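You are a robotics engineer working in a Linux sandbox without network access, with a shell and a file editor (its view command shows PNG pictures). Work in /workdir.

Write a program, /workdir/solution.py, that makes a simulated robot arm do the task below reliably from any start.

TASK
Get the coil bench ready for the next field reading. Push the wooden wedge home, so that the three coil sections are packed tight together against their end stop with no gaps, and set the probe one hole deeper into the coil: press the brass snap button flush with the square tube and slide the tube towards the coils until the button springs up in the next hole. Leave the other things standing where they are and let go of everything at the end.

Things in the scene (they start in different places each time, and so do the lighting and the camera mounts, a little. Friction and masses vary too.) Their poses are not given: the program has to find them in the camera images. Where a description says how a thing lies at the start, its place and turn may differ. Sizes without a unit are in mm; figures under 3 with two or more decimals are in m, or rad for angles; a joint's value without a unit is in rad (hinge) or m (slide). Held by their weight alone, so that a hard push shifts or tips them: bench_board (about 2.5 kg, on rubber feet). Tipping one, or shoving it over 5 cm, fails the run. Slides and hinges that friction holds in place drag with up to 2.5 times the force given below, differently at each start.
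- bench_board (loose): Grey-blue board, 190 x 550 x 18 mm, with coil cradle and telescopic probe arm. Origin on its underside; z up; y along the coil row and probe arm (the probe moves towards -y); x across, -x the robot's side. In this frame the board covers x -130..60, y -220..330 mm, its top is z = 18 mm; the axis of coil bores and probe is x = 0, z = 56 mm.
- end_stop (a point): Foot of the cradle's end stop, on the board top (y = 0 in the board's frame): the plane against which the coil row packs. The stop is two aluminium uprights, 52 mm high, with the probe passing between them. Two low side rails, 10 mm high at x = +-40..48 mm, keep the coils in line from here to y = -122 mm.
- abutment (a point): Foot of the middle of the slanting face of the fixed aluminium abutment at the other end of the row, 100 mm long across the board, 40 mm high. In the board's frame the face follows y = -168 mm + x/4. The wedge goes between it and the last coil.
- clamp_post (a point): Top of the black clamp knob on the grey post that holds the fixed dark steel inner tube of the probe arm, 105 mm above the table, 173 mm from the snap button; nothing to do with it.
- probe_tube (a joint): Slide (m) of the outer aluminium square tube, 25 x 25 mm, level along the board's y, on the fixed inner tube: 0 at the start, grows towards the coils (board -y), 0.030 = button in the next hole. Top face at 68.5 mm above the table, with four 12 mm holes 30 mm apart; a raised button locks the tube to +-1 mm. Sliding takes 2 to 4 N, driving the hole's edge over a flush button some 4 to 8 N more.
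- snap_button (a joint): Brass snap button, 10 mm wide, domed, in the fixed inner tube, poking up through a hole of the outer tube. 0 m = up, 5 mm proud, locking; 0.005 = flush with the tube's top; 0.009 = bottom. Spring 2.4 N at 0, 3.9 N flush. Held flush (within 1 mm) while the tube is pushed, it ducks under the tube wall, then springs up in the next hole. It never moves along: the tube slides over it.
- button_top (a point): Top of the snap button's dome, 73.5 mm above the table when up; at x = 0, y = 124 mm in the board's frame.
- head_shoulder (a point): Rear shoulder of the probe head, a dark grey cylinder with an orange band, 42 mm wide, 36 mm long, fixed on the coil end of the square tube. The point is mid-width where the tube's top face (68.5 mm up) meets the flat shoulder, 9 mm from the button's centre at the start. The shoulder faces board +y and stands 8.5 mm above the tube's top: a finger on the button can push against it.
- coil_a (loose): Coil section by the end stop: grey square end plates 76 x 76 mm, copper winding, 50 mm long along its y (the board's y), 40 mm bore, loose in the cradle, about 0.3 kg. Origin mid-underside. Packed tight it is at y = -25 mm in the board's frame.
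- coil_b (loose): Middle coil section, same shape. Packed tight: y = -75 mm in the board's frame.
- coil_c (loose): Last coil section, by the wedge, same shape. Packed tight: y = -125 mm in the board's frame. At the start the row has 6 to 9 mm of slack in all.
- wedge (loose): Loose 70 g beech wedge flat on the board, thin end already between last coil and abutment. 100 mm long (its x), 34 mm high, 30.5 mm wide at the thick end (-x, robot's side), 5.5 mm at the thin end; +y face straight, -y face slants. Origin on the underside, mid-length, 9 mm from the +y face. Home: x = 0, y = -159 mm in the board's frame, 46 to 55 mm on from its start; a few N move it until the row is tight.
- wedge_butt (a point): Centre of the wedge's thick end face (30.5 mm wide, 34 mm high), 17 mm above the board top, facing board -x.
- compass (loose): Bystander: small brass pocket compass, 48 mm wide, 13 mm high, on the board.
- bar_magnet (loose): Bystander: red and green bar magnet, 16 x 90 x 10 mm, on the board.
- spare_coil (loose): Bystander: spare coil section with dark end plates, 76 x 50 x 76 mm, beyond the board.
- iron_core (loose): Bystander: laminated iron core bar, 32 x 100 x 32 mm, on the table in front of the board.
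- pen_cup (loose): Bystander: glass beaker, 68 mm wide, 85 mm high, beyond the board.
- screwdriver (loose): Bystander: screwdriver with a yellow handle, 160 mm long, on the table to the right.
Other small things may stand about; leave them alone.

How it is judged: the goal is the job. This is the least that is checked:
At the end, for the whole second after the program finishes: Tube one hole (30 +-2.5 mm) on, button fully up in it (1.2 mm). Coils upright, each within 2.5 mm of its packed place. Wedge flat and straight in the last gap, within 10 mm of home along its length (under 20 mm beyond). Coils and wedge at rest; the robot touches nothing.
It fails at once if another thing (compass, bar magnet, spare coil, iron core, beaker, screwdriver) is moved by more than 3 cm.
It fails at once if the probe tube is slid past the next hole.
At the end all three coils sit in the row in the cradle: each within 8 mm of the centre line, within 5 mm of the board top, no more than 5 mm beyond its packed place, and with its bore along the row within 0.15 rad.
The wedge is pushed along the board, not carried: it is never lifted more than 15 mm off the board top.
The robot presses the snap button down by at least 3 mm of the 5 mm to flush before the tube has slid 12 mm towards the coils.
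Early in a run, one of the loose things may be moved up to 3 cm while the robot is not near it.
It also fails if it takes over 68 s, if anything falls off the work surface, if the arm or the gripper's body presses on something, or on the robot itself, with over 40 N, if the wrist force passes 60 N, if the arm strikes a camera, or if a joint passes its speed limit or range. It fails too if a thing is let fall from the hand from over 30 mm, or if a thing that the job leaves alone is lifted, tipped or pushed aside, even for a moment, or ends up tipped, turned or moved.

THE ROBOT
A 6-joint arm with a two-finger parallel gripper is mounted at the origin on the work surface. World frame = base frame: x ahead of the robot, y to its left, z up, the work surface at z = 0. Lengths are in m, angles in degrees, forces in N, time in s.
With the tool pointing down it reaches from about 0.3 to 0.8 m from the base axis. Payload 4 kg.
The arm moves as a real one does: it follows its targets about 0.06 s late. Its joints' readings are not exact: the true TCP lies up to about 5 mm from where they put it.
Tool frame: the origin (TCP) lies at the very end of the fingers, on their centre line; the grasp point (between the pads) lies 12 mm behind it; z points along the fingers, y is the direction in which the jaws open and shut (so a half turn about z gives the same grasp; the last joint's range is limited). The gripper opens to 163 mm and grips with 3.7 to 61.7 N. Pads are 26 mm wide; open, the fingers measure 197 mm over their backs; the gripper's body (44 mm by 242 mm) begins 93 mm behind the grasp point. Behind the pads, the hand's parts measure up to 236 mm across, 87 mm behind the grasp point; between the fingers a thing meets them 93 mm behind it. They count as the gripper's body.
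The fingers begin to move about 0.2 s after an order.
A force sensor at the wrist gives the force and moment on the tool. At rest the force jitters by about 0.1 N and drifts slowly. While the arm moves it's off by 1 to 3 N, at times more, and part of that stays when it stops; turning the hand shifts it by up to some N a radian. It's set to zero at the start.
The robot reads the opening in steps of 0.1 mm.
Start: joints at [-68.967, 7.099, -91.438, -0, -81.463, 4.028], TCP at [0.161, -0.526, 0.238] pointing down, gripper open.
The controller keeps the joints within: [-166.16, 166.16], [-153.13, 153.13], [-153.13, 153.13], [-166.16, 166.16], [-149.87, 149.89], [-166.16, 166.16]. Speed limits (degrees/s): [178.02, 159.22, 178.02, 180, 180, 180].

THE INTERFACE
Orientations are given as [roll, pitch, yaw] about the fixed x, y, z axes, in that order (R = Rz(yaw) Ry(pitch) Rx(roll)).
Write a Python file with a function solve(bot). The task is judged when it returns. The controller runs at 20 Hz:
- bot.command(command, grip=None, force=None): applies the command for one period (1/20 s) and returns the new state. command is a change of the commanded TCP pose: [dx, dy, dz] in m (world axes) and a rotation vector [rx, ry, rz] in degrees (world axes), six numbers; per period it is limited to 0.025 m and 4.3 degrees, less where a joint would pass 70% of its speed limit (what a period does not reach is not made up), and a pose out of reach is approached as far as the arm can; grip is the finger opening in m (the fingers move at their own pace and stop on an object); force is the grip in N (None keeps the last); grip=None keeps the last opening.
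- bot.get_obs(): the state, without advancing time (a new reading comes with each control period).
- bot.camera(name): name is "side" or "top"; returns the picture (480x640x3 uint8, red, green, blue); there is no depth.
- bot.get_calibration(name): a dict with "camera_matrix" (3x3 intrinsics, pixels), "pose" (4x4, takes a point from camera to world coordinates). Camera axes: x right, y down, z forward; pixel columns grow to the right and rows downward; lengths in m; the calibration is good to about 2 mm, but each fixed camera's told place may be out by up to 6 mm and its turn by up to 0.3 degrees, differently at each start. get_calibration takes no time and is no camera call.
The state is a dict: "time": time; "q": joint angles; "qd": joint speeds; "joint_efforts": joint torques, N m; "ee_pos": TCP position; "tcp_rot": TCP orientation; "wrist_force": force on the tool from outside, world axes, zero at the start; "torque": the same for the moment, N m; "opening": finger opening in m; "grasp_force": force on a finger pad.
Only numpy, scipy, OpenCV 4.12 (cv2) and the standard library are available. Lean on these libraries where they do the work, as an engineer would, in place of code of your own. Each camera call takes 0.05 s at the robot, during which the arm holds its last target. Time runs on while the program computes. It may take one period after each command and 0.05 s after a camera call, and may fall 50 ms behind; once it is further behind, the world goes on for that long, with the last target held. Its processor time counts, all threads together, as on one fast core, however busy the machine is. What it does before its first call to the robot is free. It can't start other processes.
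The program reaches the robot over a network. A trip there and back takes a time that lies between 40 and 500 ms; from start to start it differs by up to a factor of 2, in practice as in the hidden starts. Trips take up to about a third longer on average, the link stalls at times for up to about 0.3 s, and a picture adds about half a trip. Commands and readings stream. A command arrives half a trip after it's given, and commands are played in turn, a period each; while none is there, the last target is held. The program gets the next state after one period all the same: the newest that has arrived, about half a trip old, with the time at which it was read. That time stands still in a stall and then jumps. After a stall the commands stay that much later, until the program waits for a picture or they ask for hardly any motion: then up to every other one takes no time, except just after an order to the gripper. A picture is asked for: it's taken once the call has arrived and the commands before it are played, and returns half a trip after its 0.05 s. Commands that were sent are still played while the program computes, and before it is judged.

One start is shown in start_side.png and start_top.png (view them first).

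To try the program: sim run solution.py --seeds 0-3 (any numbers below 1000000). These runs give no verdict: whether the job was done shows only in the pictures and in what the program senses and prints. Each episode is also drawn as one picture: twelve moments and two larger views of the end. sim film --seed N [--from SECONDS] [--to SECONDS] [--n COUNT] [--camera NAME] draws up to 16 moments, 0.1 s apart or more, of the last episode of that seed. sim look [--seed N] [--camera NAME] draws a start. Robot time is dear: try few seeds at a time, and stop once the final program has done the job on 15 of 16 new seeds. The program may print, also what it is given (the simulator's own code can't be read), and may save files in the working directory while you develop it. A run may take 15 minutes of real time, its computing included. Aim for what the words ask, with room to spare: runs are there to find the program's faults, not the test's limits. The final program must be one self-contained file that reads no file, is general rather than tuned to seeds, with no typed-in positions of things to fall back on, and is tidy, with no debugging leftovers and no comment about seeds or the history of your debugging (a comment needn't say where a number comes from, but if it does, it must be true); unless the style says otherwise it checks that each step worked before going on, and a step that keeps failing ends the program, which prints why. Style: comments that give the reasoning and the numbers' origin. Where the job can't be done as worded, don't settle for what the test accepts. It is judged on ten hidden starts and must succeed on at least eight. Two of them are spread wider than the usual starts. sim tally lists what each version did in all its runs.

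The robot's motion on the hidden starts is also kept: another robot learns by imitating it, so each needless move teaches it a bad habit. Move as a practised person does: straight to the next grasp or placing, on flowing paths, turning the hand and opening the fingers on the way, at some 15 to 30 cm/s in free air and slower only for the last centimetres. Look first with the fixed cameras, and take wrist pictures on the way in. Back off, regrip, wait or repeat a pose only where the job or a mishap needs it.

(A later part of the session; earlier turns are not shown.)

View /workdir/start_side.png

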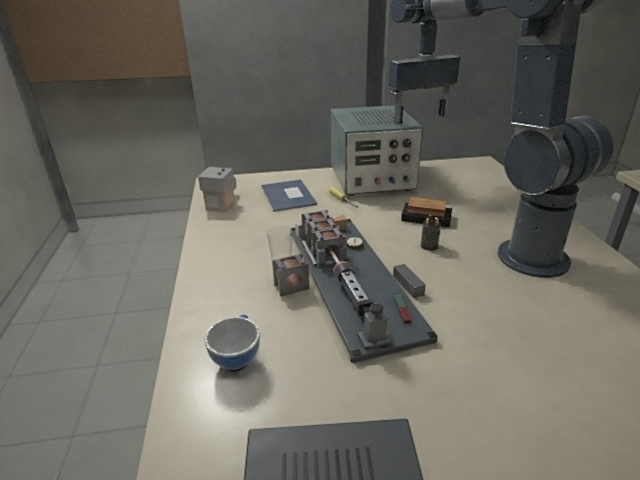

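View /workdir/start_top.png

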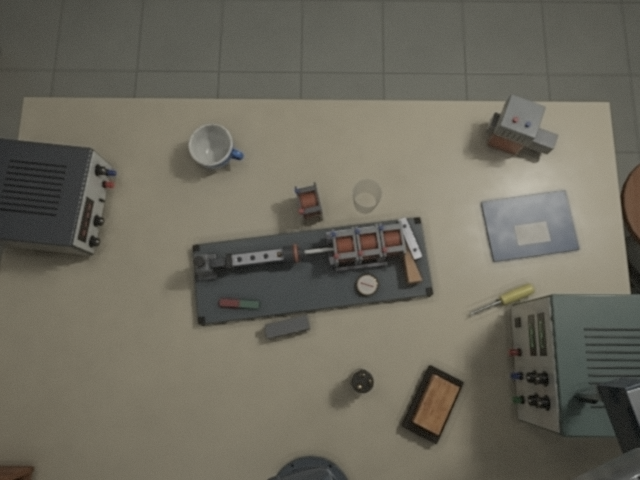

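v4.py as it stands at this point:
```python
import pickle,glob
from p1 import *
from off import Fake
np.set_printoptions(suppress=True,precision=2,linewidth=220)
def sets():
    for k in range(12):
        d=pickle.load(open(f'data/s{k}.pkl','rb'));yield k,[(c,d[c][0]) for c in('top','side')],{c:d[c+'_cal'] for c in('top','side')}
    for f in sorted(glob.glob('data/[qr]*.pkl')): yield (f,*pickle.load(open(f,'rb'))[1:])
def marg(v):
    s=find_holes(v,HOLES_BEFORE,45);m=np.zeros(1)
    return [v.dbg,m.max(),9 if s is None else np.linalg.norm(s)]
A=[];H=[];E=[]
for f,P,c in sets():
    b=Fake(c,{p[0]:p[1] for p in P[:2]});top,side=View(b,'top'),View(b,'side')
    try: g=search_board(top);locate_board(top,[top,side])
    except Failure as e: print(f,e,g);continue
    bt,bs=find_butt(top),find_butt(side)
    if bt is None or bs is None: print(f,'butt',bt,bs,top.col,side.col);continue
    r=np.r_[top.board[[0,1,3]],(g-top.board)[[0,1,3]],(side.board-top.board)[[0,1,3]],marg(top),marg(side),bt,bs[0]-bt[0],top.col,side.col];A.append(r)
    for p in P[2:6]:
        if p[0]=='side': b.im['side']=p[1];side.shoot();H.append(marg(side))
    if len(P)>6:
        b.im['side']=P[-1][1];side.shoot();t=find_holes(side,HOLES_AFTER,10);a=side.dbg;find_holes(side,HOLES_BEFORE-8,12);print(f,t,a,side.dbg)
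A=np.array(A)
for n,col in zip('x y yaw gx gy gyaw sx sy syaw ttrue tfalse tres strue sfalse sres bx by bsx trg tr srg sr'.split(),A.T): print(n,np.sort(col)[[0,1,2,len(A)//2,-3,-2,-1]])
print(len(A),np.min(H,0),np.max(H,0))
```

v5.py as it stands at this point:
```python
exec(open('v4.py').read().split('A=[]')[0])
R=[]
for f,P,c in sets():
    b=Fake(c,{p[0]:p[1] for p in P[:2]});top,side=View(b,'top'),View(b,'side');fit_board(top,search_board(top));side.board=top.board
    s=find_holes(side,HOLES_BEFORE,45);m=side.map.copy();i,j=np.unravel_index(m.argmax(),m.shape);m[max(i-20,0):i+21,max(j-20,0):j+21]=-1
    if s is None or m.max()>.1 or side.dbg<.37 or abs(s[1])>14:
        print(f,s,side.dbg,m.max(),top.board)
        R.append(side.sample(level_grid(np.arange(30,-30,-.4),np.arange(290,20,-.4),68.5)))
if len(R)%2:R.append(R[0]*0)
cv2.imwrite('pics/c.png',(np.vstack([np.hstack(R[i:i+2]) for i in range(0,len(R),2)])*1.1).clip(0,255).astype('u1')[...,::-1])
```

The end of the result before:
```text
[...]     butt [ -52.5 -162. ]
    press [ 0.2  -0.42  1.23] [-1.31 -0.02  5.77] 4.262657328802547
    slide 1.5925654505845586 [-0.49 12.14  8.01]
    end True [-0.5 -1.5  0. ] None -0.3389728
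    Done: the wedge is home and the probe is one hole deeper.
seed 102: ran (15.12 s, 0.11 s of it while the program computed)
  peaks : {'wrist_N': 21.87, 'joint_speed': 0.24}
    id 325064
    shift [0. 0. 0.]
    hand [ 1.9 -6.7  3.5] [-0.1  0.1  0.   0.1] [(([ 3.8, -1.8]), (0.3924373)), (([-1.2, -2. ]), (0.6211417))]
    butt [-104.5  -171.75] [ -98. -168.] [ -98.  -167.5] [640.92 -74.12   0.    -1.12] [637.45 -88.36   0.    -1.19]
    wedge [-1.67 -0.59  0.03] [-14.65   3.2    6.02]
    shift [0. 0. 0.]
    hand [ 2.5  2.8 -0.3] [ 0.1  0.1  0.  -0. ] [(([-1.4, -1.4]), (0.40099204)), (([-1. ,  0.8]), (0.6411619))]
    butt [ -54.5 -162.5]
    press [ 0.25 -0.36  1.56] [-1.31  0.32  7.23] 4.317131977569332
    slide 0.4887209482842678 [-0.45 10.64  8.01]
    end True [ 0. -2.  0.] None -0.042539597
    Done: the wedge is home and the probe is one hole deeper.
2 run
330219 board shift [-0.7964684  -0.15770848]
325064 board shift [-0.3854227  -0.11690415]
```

```bash
cd /workdir; python3 v4.py | tail -1; cat p1.py p2.py | grep -v '# DEV' > solution.py; grep -n -i -e dbg -e 'print' -e '\.tag' -e seed -e '\.col' solution.py; awk 'length>100' solution.py; sim run solution.py --seeds 300-307 | sed 's/(forces.*limit)//' > out.txt; grep -v -e printed -e drawn out.txt
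cat > mont.py <<'E'
import re,cv2,numpy as np
R=[]
for s,f in re.findall(r'seed (\d+) drawn, picture: (\S+)',open('out.txt').read()):
    im=cv2.imread(f);a=cv2.resize(im[830:1010,130:430],None,fx=1.9,fy=1.9,interpolation=cv2.INTER_CUBIC);b=cv2.resize(im[855:1045,850:1050],(360,342),interpolation=cv2.INTER_CUBIC)
    t=cv2.convertScaleAbs(np.hstack([a,b]),alpha=1.4);cv2.putText(t,s,(5,20),0,.7,(0,0,255),2);R.append(t)
cv2.imwrite('pics/c.png',np.vstack([np.hstack(R[i:i+2]) for i in range(0,len(R),2)]))
E
python3 mont.py
```

View /workdir/pics/c.png

```text
65 [0.25 0.   0.  ] [0.9 0.  2.5]
567:        print(f"Stopped: {reason}.")
569:        print("Done: the wedge is home and the probe is one hole deeper.")
seed 300: ran (14.79 s, 0.06 s of it while the program computed)
  peaks : {'wrist_N': 21.69, 'joint_speed': 0.22}
    Done: the wedge is home and the probe is one hole deeper.
seed 301: ran (16.05 s, 0.07 s of it while the program computed)
  peaks : {'wrist_N': 16.23, 'joint_speed': 0.2}
    Done: the wedge is home and the probe is one hole deeper.
seed 302: ran (16.17 s, 0.07 s of it while the program computed)
  peaks : {'wrist_N': 15.65, 'joint_speed': 0.25}
    Done: the wedge is home and the probe is one hole deeper.
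seed 303: ran (15.61 s, 0.06 s of it while the program computed)
  peaks : {'wrist_N': 23.21, 'joint_speed': 0.25}
    Done: the wedge is home and the probe is one hole deeper.
seed 304: ran (15.12 s, 0.06 s of it while the program computed)
  peaks : {'wrist_N': 16.41, 'joint_speed': 0.27}
    Done: the wedge is home and the probe is one hole deeper.
seed 305: ran (15.77 s, 0.07 s of it while the program computed)
  peaks : {'wrist_N': 20.64, 'joint_speed': 0.25}
    Done: the wedge is home and the probe is one hole deeper.
seed 306: ran (15.67 s, 0.06 s of it while the program computed)
  peaks : {'wrist_N': 19.45, 'joint_speed': 0.25}
    Done: the wedge is home and the probe is one hole deeper.
seed 307: ran (16.73 s, 0.07 s of it while the program computed)
  peaks : {'wrist_N': 19.92, 'joint_speed': 0.21}
    Done: the wedge is home and the probe is one hole deeper.
8 run
```

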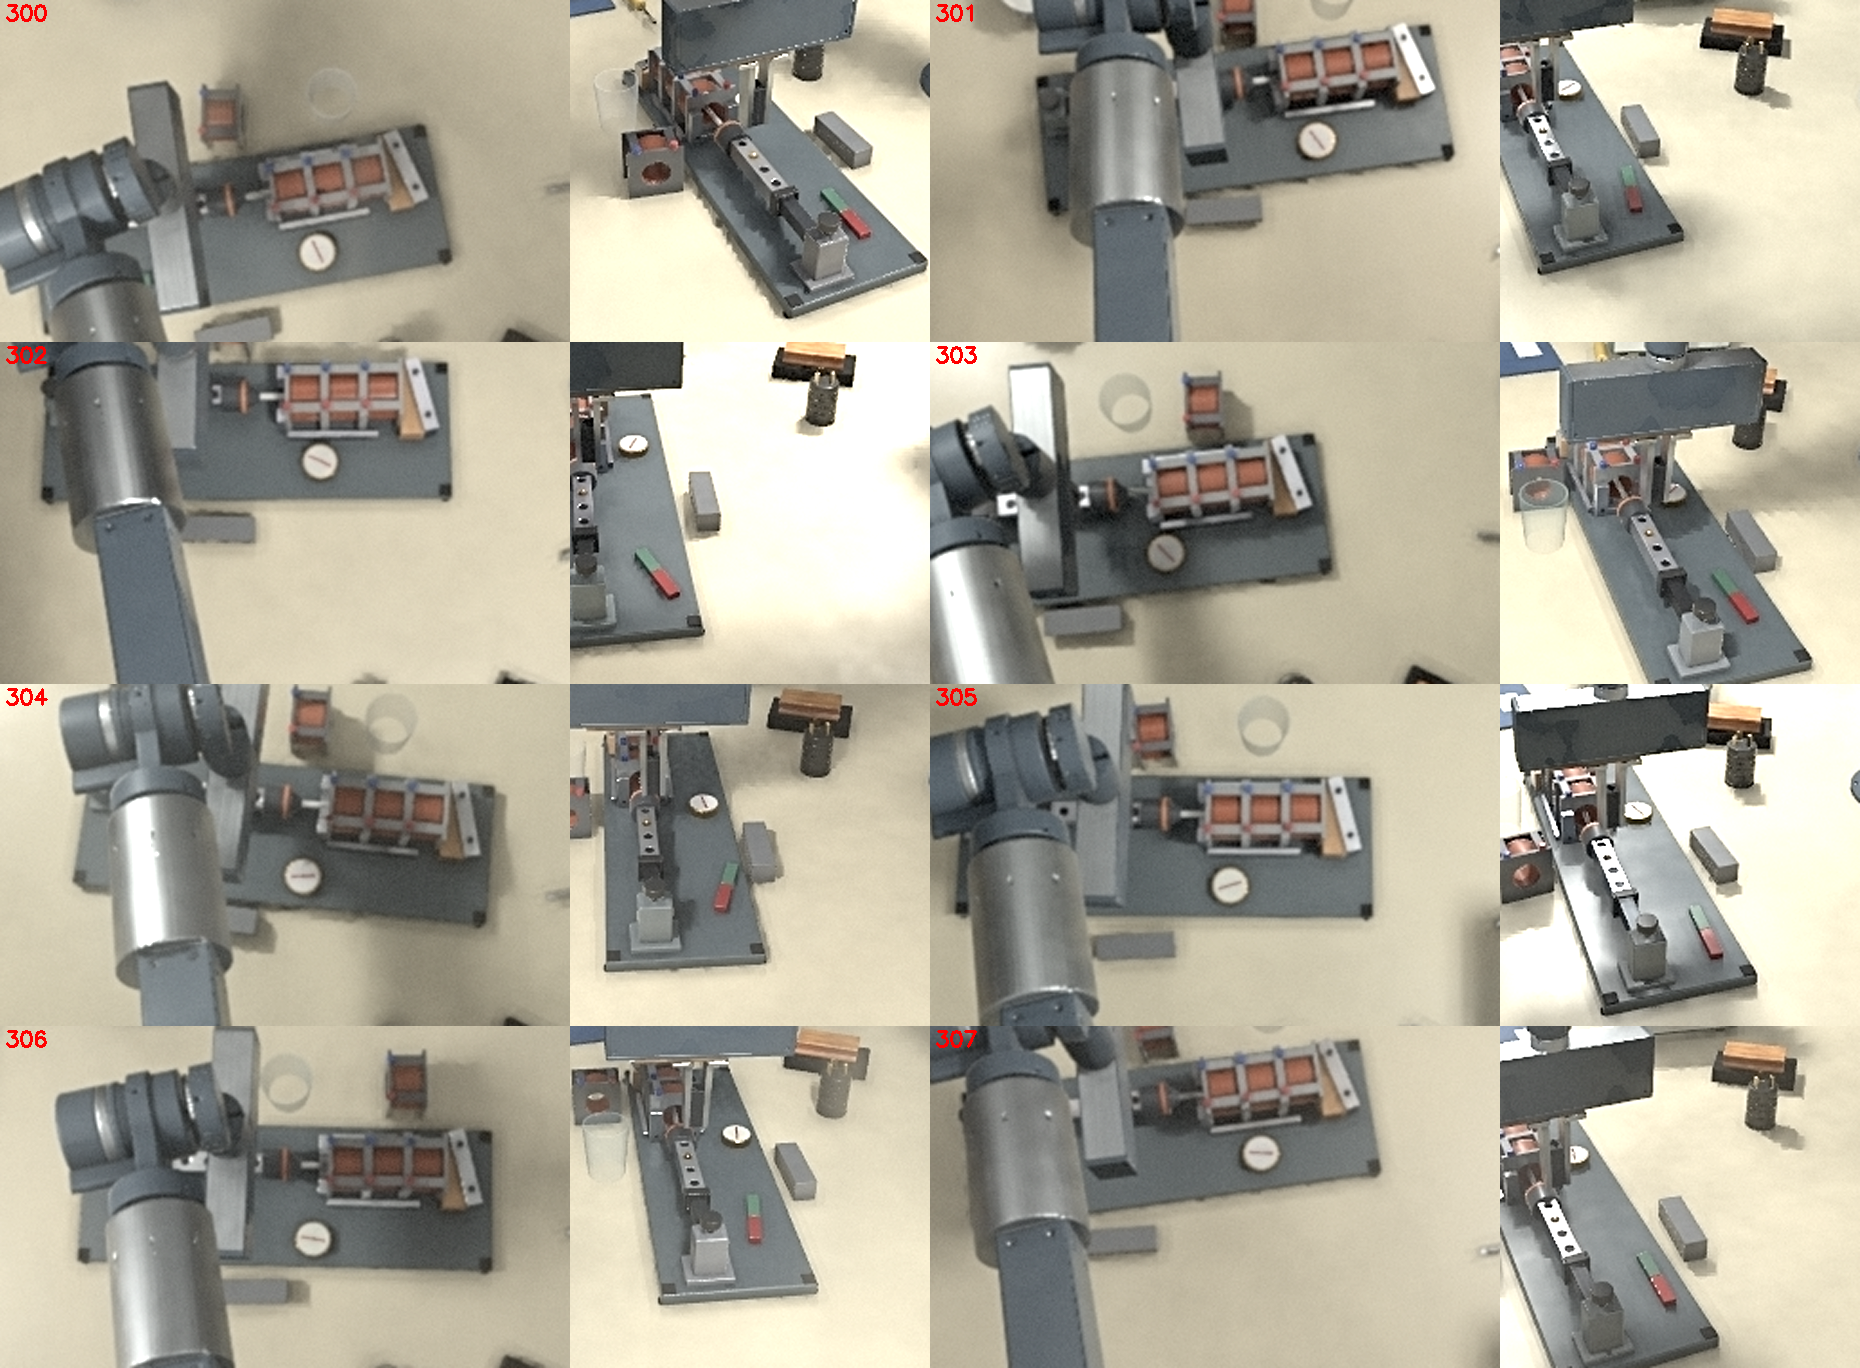

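```bash
cd /workdir; sim run solution.py --seeds 308-315 | sed 's/(forces.*limit)//' > out.txt; grep -v -e printed -e drawn out.txt; sed -i 's/850:1050/820:1020/' mont.py; python3 mont.py; sim tally; sed -n '275,570p' solution.py
```

View /workdir/pics/c.png

```text
seed 308: ran (16.03 s, 0.05 s of it while the program computed)
  peaks : {'wrist_N': 18.77, 'joint_speed': 0.23}
    Done: the wedge is home and the probe is one hole deeper.
seed 309: ran (15.88 s, 0.06 s of it while the program computed)
  peaks : {'wrist_N': 16.17, 'joint_speed': 0.21}
    Done: the wedge is home and the probe is one hole deeper.
seed 310: ran (16.02 s, 0.07 s of it while the program computed)
  peaks : {'wrist_N': 24.6, 'joint_speed': 0.26}
    Done: the wedge is home and the probe is one hole deeper.
seed 311: ran (14.77 s, 0.07 s of it while the program computed)
  peaks : {'wrist_N': 20.61, 'joint_speed': 0.21}
    Done: the wedge is home and the probe is one hole deeper.
seed 312: ran (15.47 s, 0.05 s of it while the program computed)
  peaks : {'wrist_N': 13.97, 'joint_speed': 0.31}
    Done: the wedge is home and the probe is one hole deeper.
seed 313: ran (15.01 s, 0.05 s of it while the program computed)
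  peaks : {'wrist_N': 21.82, 'joint_speed': 0.24}
    Done: the wedge is home and the probe is one hole deeper.
seed 314: ran (15.71 s, 0.05 s of it while the program computed)
  peaks : {'wrist_N': 22.46, 'joint_speed': 0.26}
    Done: the wedge is home and the probe is one hole deeper.
seed 315: ran (15.04 s, 0.06 s of it while the program computed)
  peaks : {'wrist_N': 21.81, 'joint_speed': 0.26}
    Done: the wedge is home and the probe is one hole deeper.
8 run
version 1, cap.py: 4 runs, on seeds 0-3; peak wrist force 0 N, highest fall 0 mm, largest shift of a thing to be left alone 0 mm
version 2, cap2.py: 1 runs, on seeds 0; peak wrist force 2 N, highest fall 0 mm, largest shift of a thing to be left alone 0 mm
version 3, cap3.py: 8 runs, on seeds 4-11; peak wrist force 0 N, highest fall 0 mm, largest shift of a thing to be left alone 0 mm
version 4, dev.py: 1 runs, on seeds 0; peak wrist force 30 N, highest fall 0 mm, largest shift of a thing to be left alone 2 mm
version 5, dev.py: 12 runs, on seeds 0-4,7,9,101-102; peak wrist force 31 N, highest fall 11 mm, largest shift of a thing to be left alone 59 mm
version 6, dev2.py: 6 runs, on seeds 5-8,10; peak wrist force 32 N, highest fall 0 mm, largest shift of a thing to be left alone 28 mm
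version 7, solution.py: 8 runs, on seeds 100-107; peak wrist force 35 N, highest fall 0 mm, largest shift of a thing to be left alone 3 mm
version 8, cap.py: 40 runs, on seeds 200-239; peak wrist force 0 N, highest fall 0 mm, largest shift of a thing to be left alone 0 mm
version 9, solution.py as it stands: 16 runs, on seeds 300-315; peak wrist force 25 N, highest fall 0 mm, largest shift of a thing to be left alone 1 mm


# ---------------------------------------------------------------------------------- moving

class Arm:
    """Streams TCP targets. It speaks in the board's frame, placed by `self.board`."""

    SPEED = 300.0  # mm/s, peak in free air
    ACCELERATION = 600.0  # mm/s2; the arm overshoots by some mm if stopped more sharply
    LAG = 0.25  # s from a command to its effect in the state: a trip plus the arm's own lag
    BUMP = 15.0  # far over the 1 to 3 N that motion alone puts on the sensor

    def __init__(self, bot, board):
        self.bot, self.board = bot, board
        self.state = bot.get_obs()
        self.world_target = np.asarray(self.state["ee_pos"]) * 1000
        self.attitude = Rotation.from_euler("xyz", self.state["tcp_rot"], degrees=True)
        self.force_zero = np.zeros(3)
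        self.fresh = True  # False while the link stalls

    @property
    def target(self):
        return to_board(self.board, self.world_target)

    @property
    def tcp(self):
        return to_board(self.board, np.asarray(self.state["ee_pos"]) * 1000)

    @property
    def force(self):
        return (self.state["wrist_force"] - self.force_zero) @ turn(self.board[3])

    def step(self, move=(0, 0, 0), spin=(0, 0, 0), grip=None):
        world_move = turn(self.board[3]) @ move
        self.world_target = self.world_target + world_move
        state = self.bot.command(np.r_[world_move / 1000, spin], grip=grip)
        self.fresh, self.state = state["time"] > self.state["time"], state

    def glide(self, *guides, end_velocity=(0, 0, 0), grip=None):
        """One smooth Bezier curve past the guides to the last one, squaring the hand on the way."""
        *between, end = guides
        for periods in itertools.count(12):  # the shortest time from 0.6 s that keeps the limits
            run_in = np.asarray(end_velocity) * periods * PERIOD / (len(between) + 3)
            controls = np.array([self.target, self.target, *between, end - run_in, end])
            phase = np.linspace(0, 1, periods + 1)
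            moves = np.diff(BPoly(controls[:, None], [0, 1])(phase), axis=0)
            speed = np.linalg.norm(moves, axis=1).max() / PERIOD
            acceleration = np.linalg.norm(np.diff(moves, axis=0), axis=1).max() / PERIOD ** 2
            if speed <= self.SPEED and acceleration <= self.ACCELERATION:
                break
        # Of the two yaws that put the jaws along the board's x, this one is next to the start's.
        square = Rotation.from_euler("xyz", [180, 0, self.board[3] - 90], degrees=True)
        spin = (square * self.attitude.inv()).as_rotvec(degrees=True)
        self.attitude = square
        limit = np.linalg.norm(self.force) + self.BUMP
        for move, share in zip(moves, np.diff(-np.cos(np.pi * phase) / 2)):
            self.step(move, spin * share, grip)
            grip = None
            if np.linalg.norm(self.force) > limit:
                self.step(self.tcp - self.target)  # take back what was sent beyond the obstacle
                raise Failure("the hand met something where the way should be free")

    def advance(self, direction, speed, press=None):
        """One period of a move in contact, bearing down with `press` N if that is given."""
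        if not self.fresh:  # no news of the force: do not push on blindly
            self.step()
            return
        # The target may lead by what the lag and the arm's give explain (about 2 N per mm where
        # it is softest), plus 2 mm. More means that commands are piling up on the link.
        give = abs(self.force @ direction) / 2
        room = speed * self.LAG + give + 2 - (self.target - self.tcp) @ direction
        move = direction * np.clip(room, 0, speed * PERIOD)
        if press is not None:  # a gain low enough to be stable with the lag
            move = move + Z * np.clip(0.02 * (self.force[2] - press), -0.15, 0.2)
        self.step(move)

    def push(self, direction, goal, profile, stop, press=None):
        """Move along `direction` until stop() (True) or until 7 mm past `goal` (False).

        `profile` is (distances left to the goal, speeds there in mm/s).
        """
        for _ in range(round(8 / PERIOD)):  # no push takes half of 8 s
            if stop():
                return True
            if (self.tcp - goal) @ direction > 7:
                break
            left = (goal - self.target) @ direction
            self.advance(direction, np.interp(left, *profile), press)
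        return False

    def ease_off(self, direction):
        """Unload a push before lifting: a loaded finger would drag the bench up with it."""
        back = max((self.target - self.tcp) @ direction, 0) + 2
        for share in (0.4, 0.3, 0.2, 0.1):
            self.step(-direction * back * share)


# --------------------------------------------------------------------------------- the job

def look(arm, top, side):
    """From above a job: follow the board if it was moved, and line the arm up with it."""
    for _ in range(2):  # the arm runs 0.06 s late; let it arrive
        arm.step()
    top.shoot()
    side.shoot()
    arm.state = arm.bot.get_obs()
    arm.force_zero = np.array(arm.state["wrist_force"])
    shift = find_holes(side, HOLES_BEFORE, reach=5)
    if shift is None or np.linalg.norm(shift) > 2:  # over a pixel: the board has moved
        # The arm now hides much of it from above, so the side camera's measure serves for all.
        top_before, side_before = top.board, side.board
        fit_board(side, search_board(top))
        moved = side.board - side_before
        top.board, arm.board = top_before + moved, arm.board + moved
    error = locate_hand((top, side), arm.tcp) - arm.tcp
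    arm.board[:3] -= turn(arm.board[3]) @ error


def behind_wedge(butt, z):
    """TCP 15 mm clear of the wedge's thick end.

    It is 3 mm off centre towards the coils, so that at home the finger misses the abutment.
    """
    return np.array([butt[0] - TIP_HALF_X - 15, butt[1] + 3, z])


def push_wedge(arm, butt):
    """Swing down behind the wedge and drive it in. True if it was felt to arrive home."""
    height = BOARD_TOP + 12  # the finger covers the middle of the butt and clears the board
    start = behind_wedge(butt, height)
    home = behind_wedge(BUTT_HOME, height) + 15 * X
    trace = []

    def left():
        return home[0] - arm.tcp[0]

    def stopped():
        # No one force means "tight": packing was measured at 5 to 15 N, and on a slippery table
        # the bench slid at 12 N. Tight is a sharp rise over the last millimetres, close to home.
        here, resistance = left(), -arm.force[0]
        trace.append((here, resistance))
        drag = max((force for there, force in trace if 1 < there - here < 6), default=np.inf)
        tight = here < 3 and resistance > drag + FORCE_STEP
        return tight or here < -2.5 or resistance > WEDGE_JAM

    arm.glide(start - 3 * X + 6 * Z, start + 10 * X, end_velocity=50 * X)
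    # The wedge follows the abutment's 1:4 slant towards the coils, and the finger goes with it.
    direction = X + Y * np.clip((home[1] - start[1]) / (home[0] - start[0]), 0, 0.25)
    direction /= np.linalg.norm(direction)
    arm.push(direction, home, ([1, 18], [9, 60]), stopped)
    arrived = left() < 3 and -arm.force[0] > FORCE_STEP
    arm.ease_off(direction)
    return arrived


def over_tube(travel, z):
    """TCP for the tube slid by `travel`: the finger's edge midway from shoulder to first hole."""
    return np.array([-FLAT_X, (SHOULDER_Y + BUTTON_Y) / 2 + TIP_HALF_Y - travel, z])


def pack_coils(arm, top, side):
    """Push the wedge home. Ends above the button, from where the top camera sees the result."""
    butt, side_butt = find_butt(top), find_butt(side)
    if butt is None:
        raise Failure("the wedge is not to be seen in its gap")
    hover = behind_wedge(butt, WEDGE_HOVER)
    # The hand starts just above tall instruments: keep its height for the first half of the way.
    level = np.r_[(0.3 * arm.target + 0.7 * hover)[:2], arm.target[2] + 90]
    arm.glide(level, hover, grip=0.0)
    look(arm, top, side)
    # The arm now hides the wedge from above, but the side camera shows if it was moved meanwhile.
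    side_now = find_butt(side)
    if side_butt is not None and side_now is not None and side_now[0] < side_butt[0] - 5:
        butt[0] += side_now[0] - side_butt[0]
        hover = behind_wedge(butt, WEDGE_HOVER)
    if np.linalg.norm((hover - arm.target)[:2]) > 15:
        arm.glide(hover)

    for tries_left in reversed(range(TRIES)):
        arrived = push_wedge(arm, butt)
        # An arch that passes some 30 mm above the coils, whose tops are 94 mm up.
        above_button = over_tube(0, BUTTON_HOVER)
        arch = [arm.target + [-10, 0, 140], np.array([-45, -40, 190]), above_button + 50 * Z]
        arm.glide(*arch, above_button)
        look(arm, top, side)
        butt = find_butt(top)
        if butt is None:  # hidden by the arm or deep in its shadow: the touch must do
            if arrived:
                return
            raise Failure("the wedge stuck and is no longer to be seen")
        # A well-lit end face makes the wedge look up to 10 mm longer from the camera's slant,
        # so a stop that was felt at the right place needs only rough support from the picture.
        short = BUTT_HOME[0] - butt[0]
        if short < (14 if arrived else 4):
            return
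        if tries_left:
            arm.glide(*arch[::-1], behind_wedge(butt, WEDGE_HOVER))
    raise Failure(f"the wedge sticks {short:.0f} mm short of home")


def press_button(arm, travel):
    """Come down until the finger meets something solid. True if the button gave way first."""
    heights_on_spring = []

    def landed():
        # The spring gives 2.4 to 3.9 N: half the least means it is felt, well over is solid.
        if arm.force[2] > 1.2:
            heights_on_spring.append(arm.tcp[2])
        else:
            heights_on_spring.clear()
        return arm.force[2] > 5.5

    arm.glide(over_tube(travel, HEAD_TOP + 9), over_tube(travel, HEAD_TOP + 3),
              end_velocity=-18 * Z)
    if not arm.push(-Z, over_tube(travel, TUBE_TOP), ([1, 6], [4, 18]), landed):
        raise Failure("the finger finds no tube where the cameras see it")
    arm.step(Z * max(arm.tcp[2] - 0.4 - arm.target[2], 0))  # take back what the lag added
    return np.ptp(heights_on_spring) > 1.5  # of the button's 5 mm; a stall may hide the rest


def slide_tube(arm):
    """Bear on the tube and push it towards the coils until the button catches. True if it did.

    The finger travels with the first hole and ends short of the second, so the button is free
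    to spring up there and the tube cannot overrun.
    """
    locked = np.array([-FLAT_X, SHOULDER_Y + TIP_HALF_Y - PITCH - 1, TUBE_TOP])  # 1 mm of play

    def left():
        return arm.tcp[1] - locked[1]

    trace = [(left(), 0.0)]

    def stopped():
        here, resistance = left(), arm.force[1]
        trace.append((here, resistance))
        # In mid-travel the button is under the wall, which gives the force of plain sliding.
        drag = np.median([force for there, force in trace if 9 < there < 19] or [TUBE_DRAG])
        caught = here < 7 and resistance > drag + FORCE_STEP
        # Ducking the button is hard for 6 mm at most; any longer, and the bench is sliding.
        last_easy = min(there for there, force in trace if force < TUBE_DRAG + FORCE_STEP)
        return caught or last_easy - here > 7 or resistance > TUBE_JAM

    # Slow while the hole's edge ducks the button, and again where the button is to catch.
    profile = ([0, 8, 20, 27], [10, 30, 30, 18])
    # Twice the spring's 3.9 N keeps the button flush whatever the sensor's drift.
    in_next_hole = arm.push(-Y, locked, profile, stopped, press=8) and left() < 7
    arm.ease_off(-Y)
    return in_next_hole


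def advance_probe(arm, top, side):
    """From above the button, set the tube one hole on, and end with the hand clear of it."""
    travel, aim = 0.0, 0.0
    for _ in range(TRIES):
        pressed = press_button(arm, travel)
        on_head = not pressed and arm.tcp[2] > (TUBE_TOP + HEAD_TOP) / 2
        # Pushing a locked tube would shove the bench. Once under way, the button stays down.
        unlocked = pressed or (travel > 0 and not on_head)
        caught = unlocked and slide_tube(arm)
        arm.glide(np.r_[arm.target[:2] + [0, 4], BUTTON_HOVER + 15])  # up, off the shoulder
        side.shoot()
        two = find_holes(side, HOLES_AFTER, reach=10)
        three = find_holes(side, HOLES_BEFORE - 8, reach=12)  # for a travel of up to 20 mm
        # Two open holes are left behind the button where there were three. If the catch was not
        # felt, they must also lie within the tube's play of their places.
        if two is not None and three is None and (caught or two[1] <= 1):
            return
        if caught:  # pressing again could release the button and overrun the hole
            raise Failure("the button was felt to catch, but the picture does not confirm it")
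        if two is None and three is None:
            raise Failure("the tube's holes are not to be seen after the slide")
        travel = PITCH - two[1] if three is None else 8 - three[1]
        if travel < PITCH / 2:  # still locked, though the bench may have given a little
            travel = 0.0
            look(arm, top, side)
            # The finger came down on the head, or else behind the button: aim the other way.
            aim += 5 if on_head else -5
            arm.board[:3] += turn(arm.board[3]) @ (aim * Y)
    raise Failure(f"the button is not in the next hole after {TRIES} tries")


def solve(bot):
    cv2.setNumThreads(1)  # the time of all threads counts
    top, side = View(bot, "top"), View(bot, "side")
    try:
        fit_board(top, search_board(top))
        fit_board(side, top.board)
        arm = Arm(bot, (top.board + side.board) / 2)
        pack_coils(arm, top, side)
        advance_probe(arm, top, side)
    except Failure as reason:
        print(f"Stopped: {reason}.")
    else:
        print("Done: the wedge is home and the probe is one hole deeper.")
```

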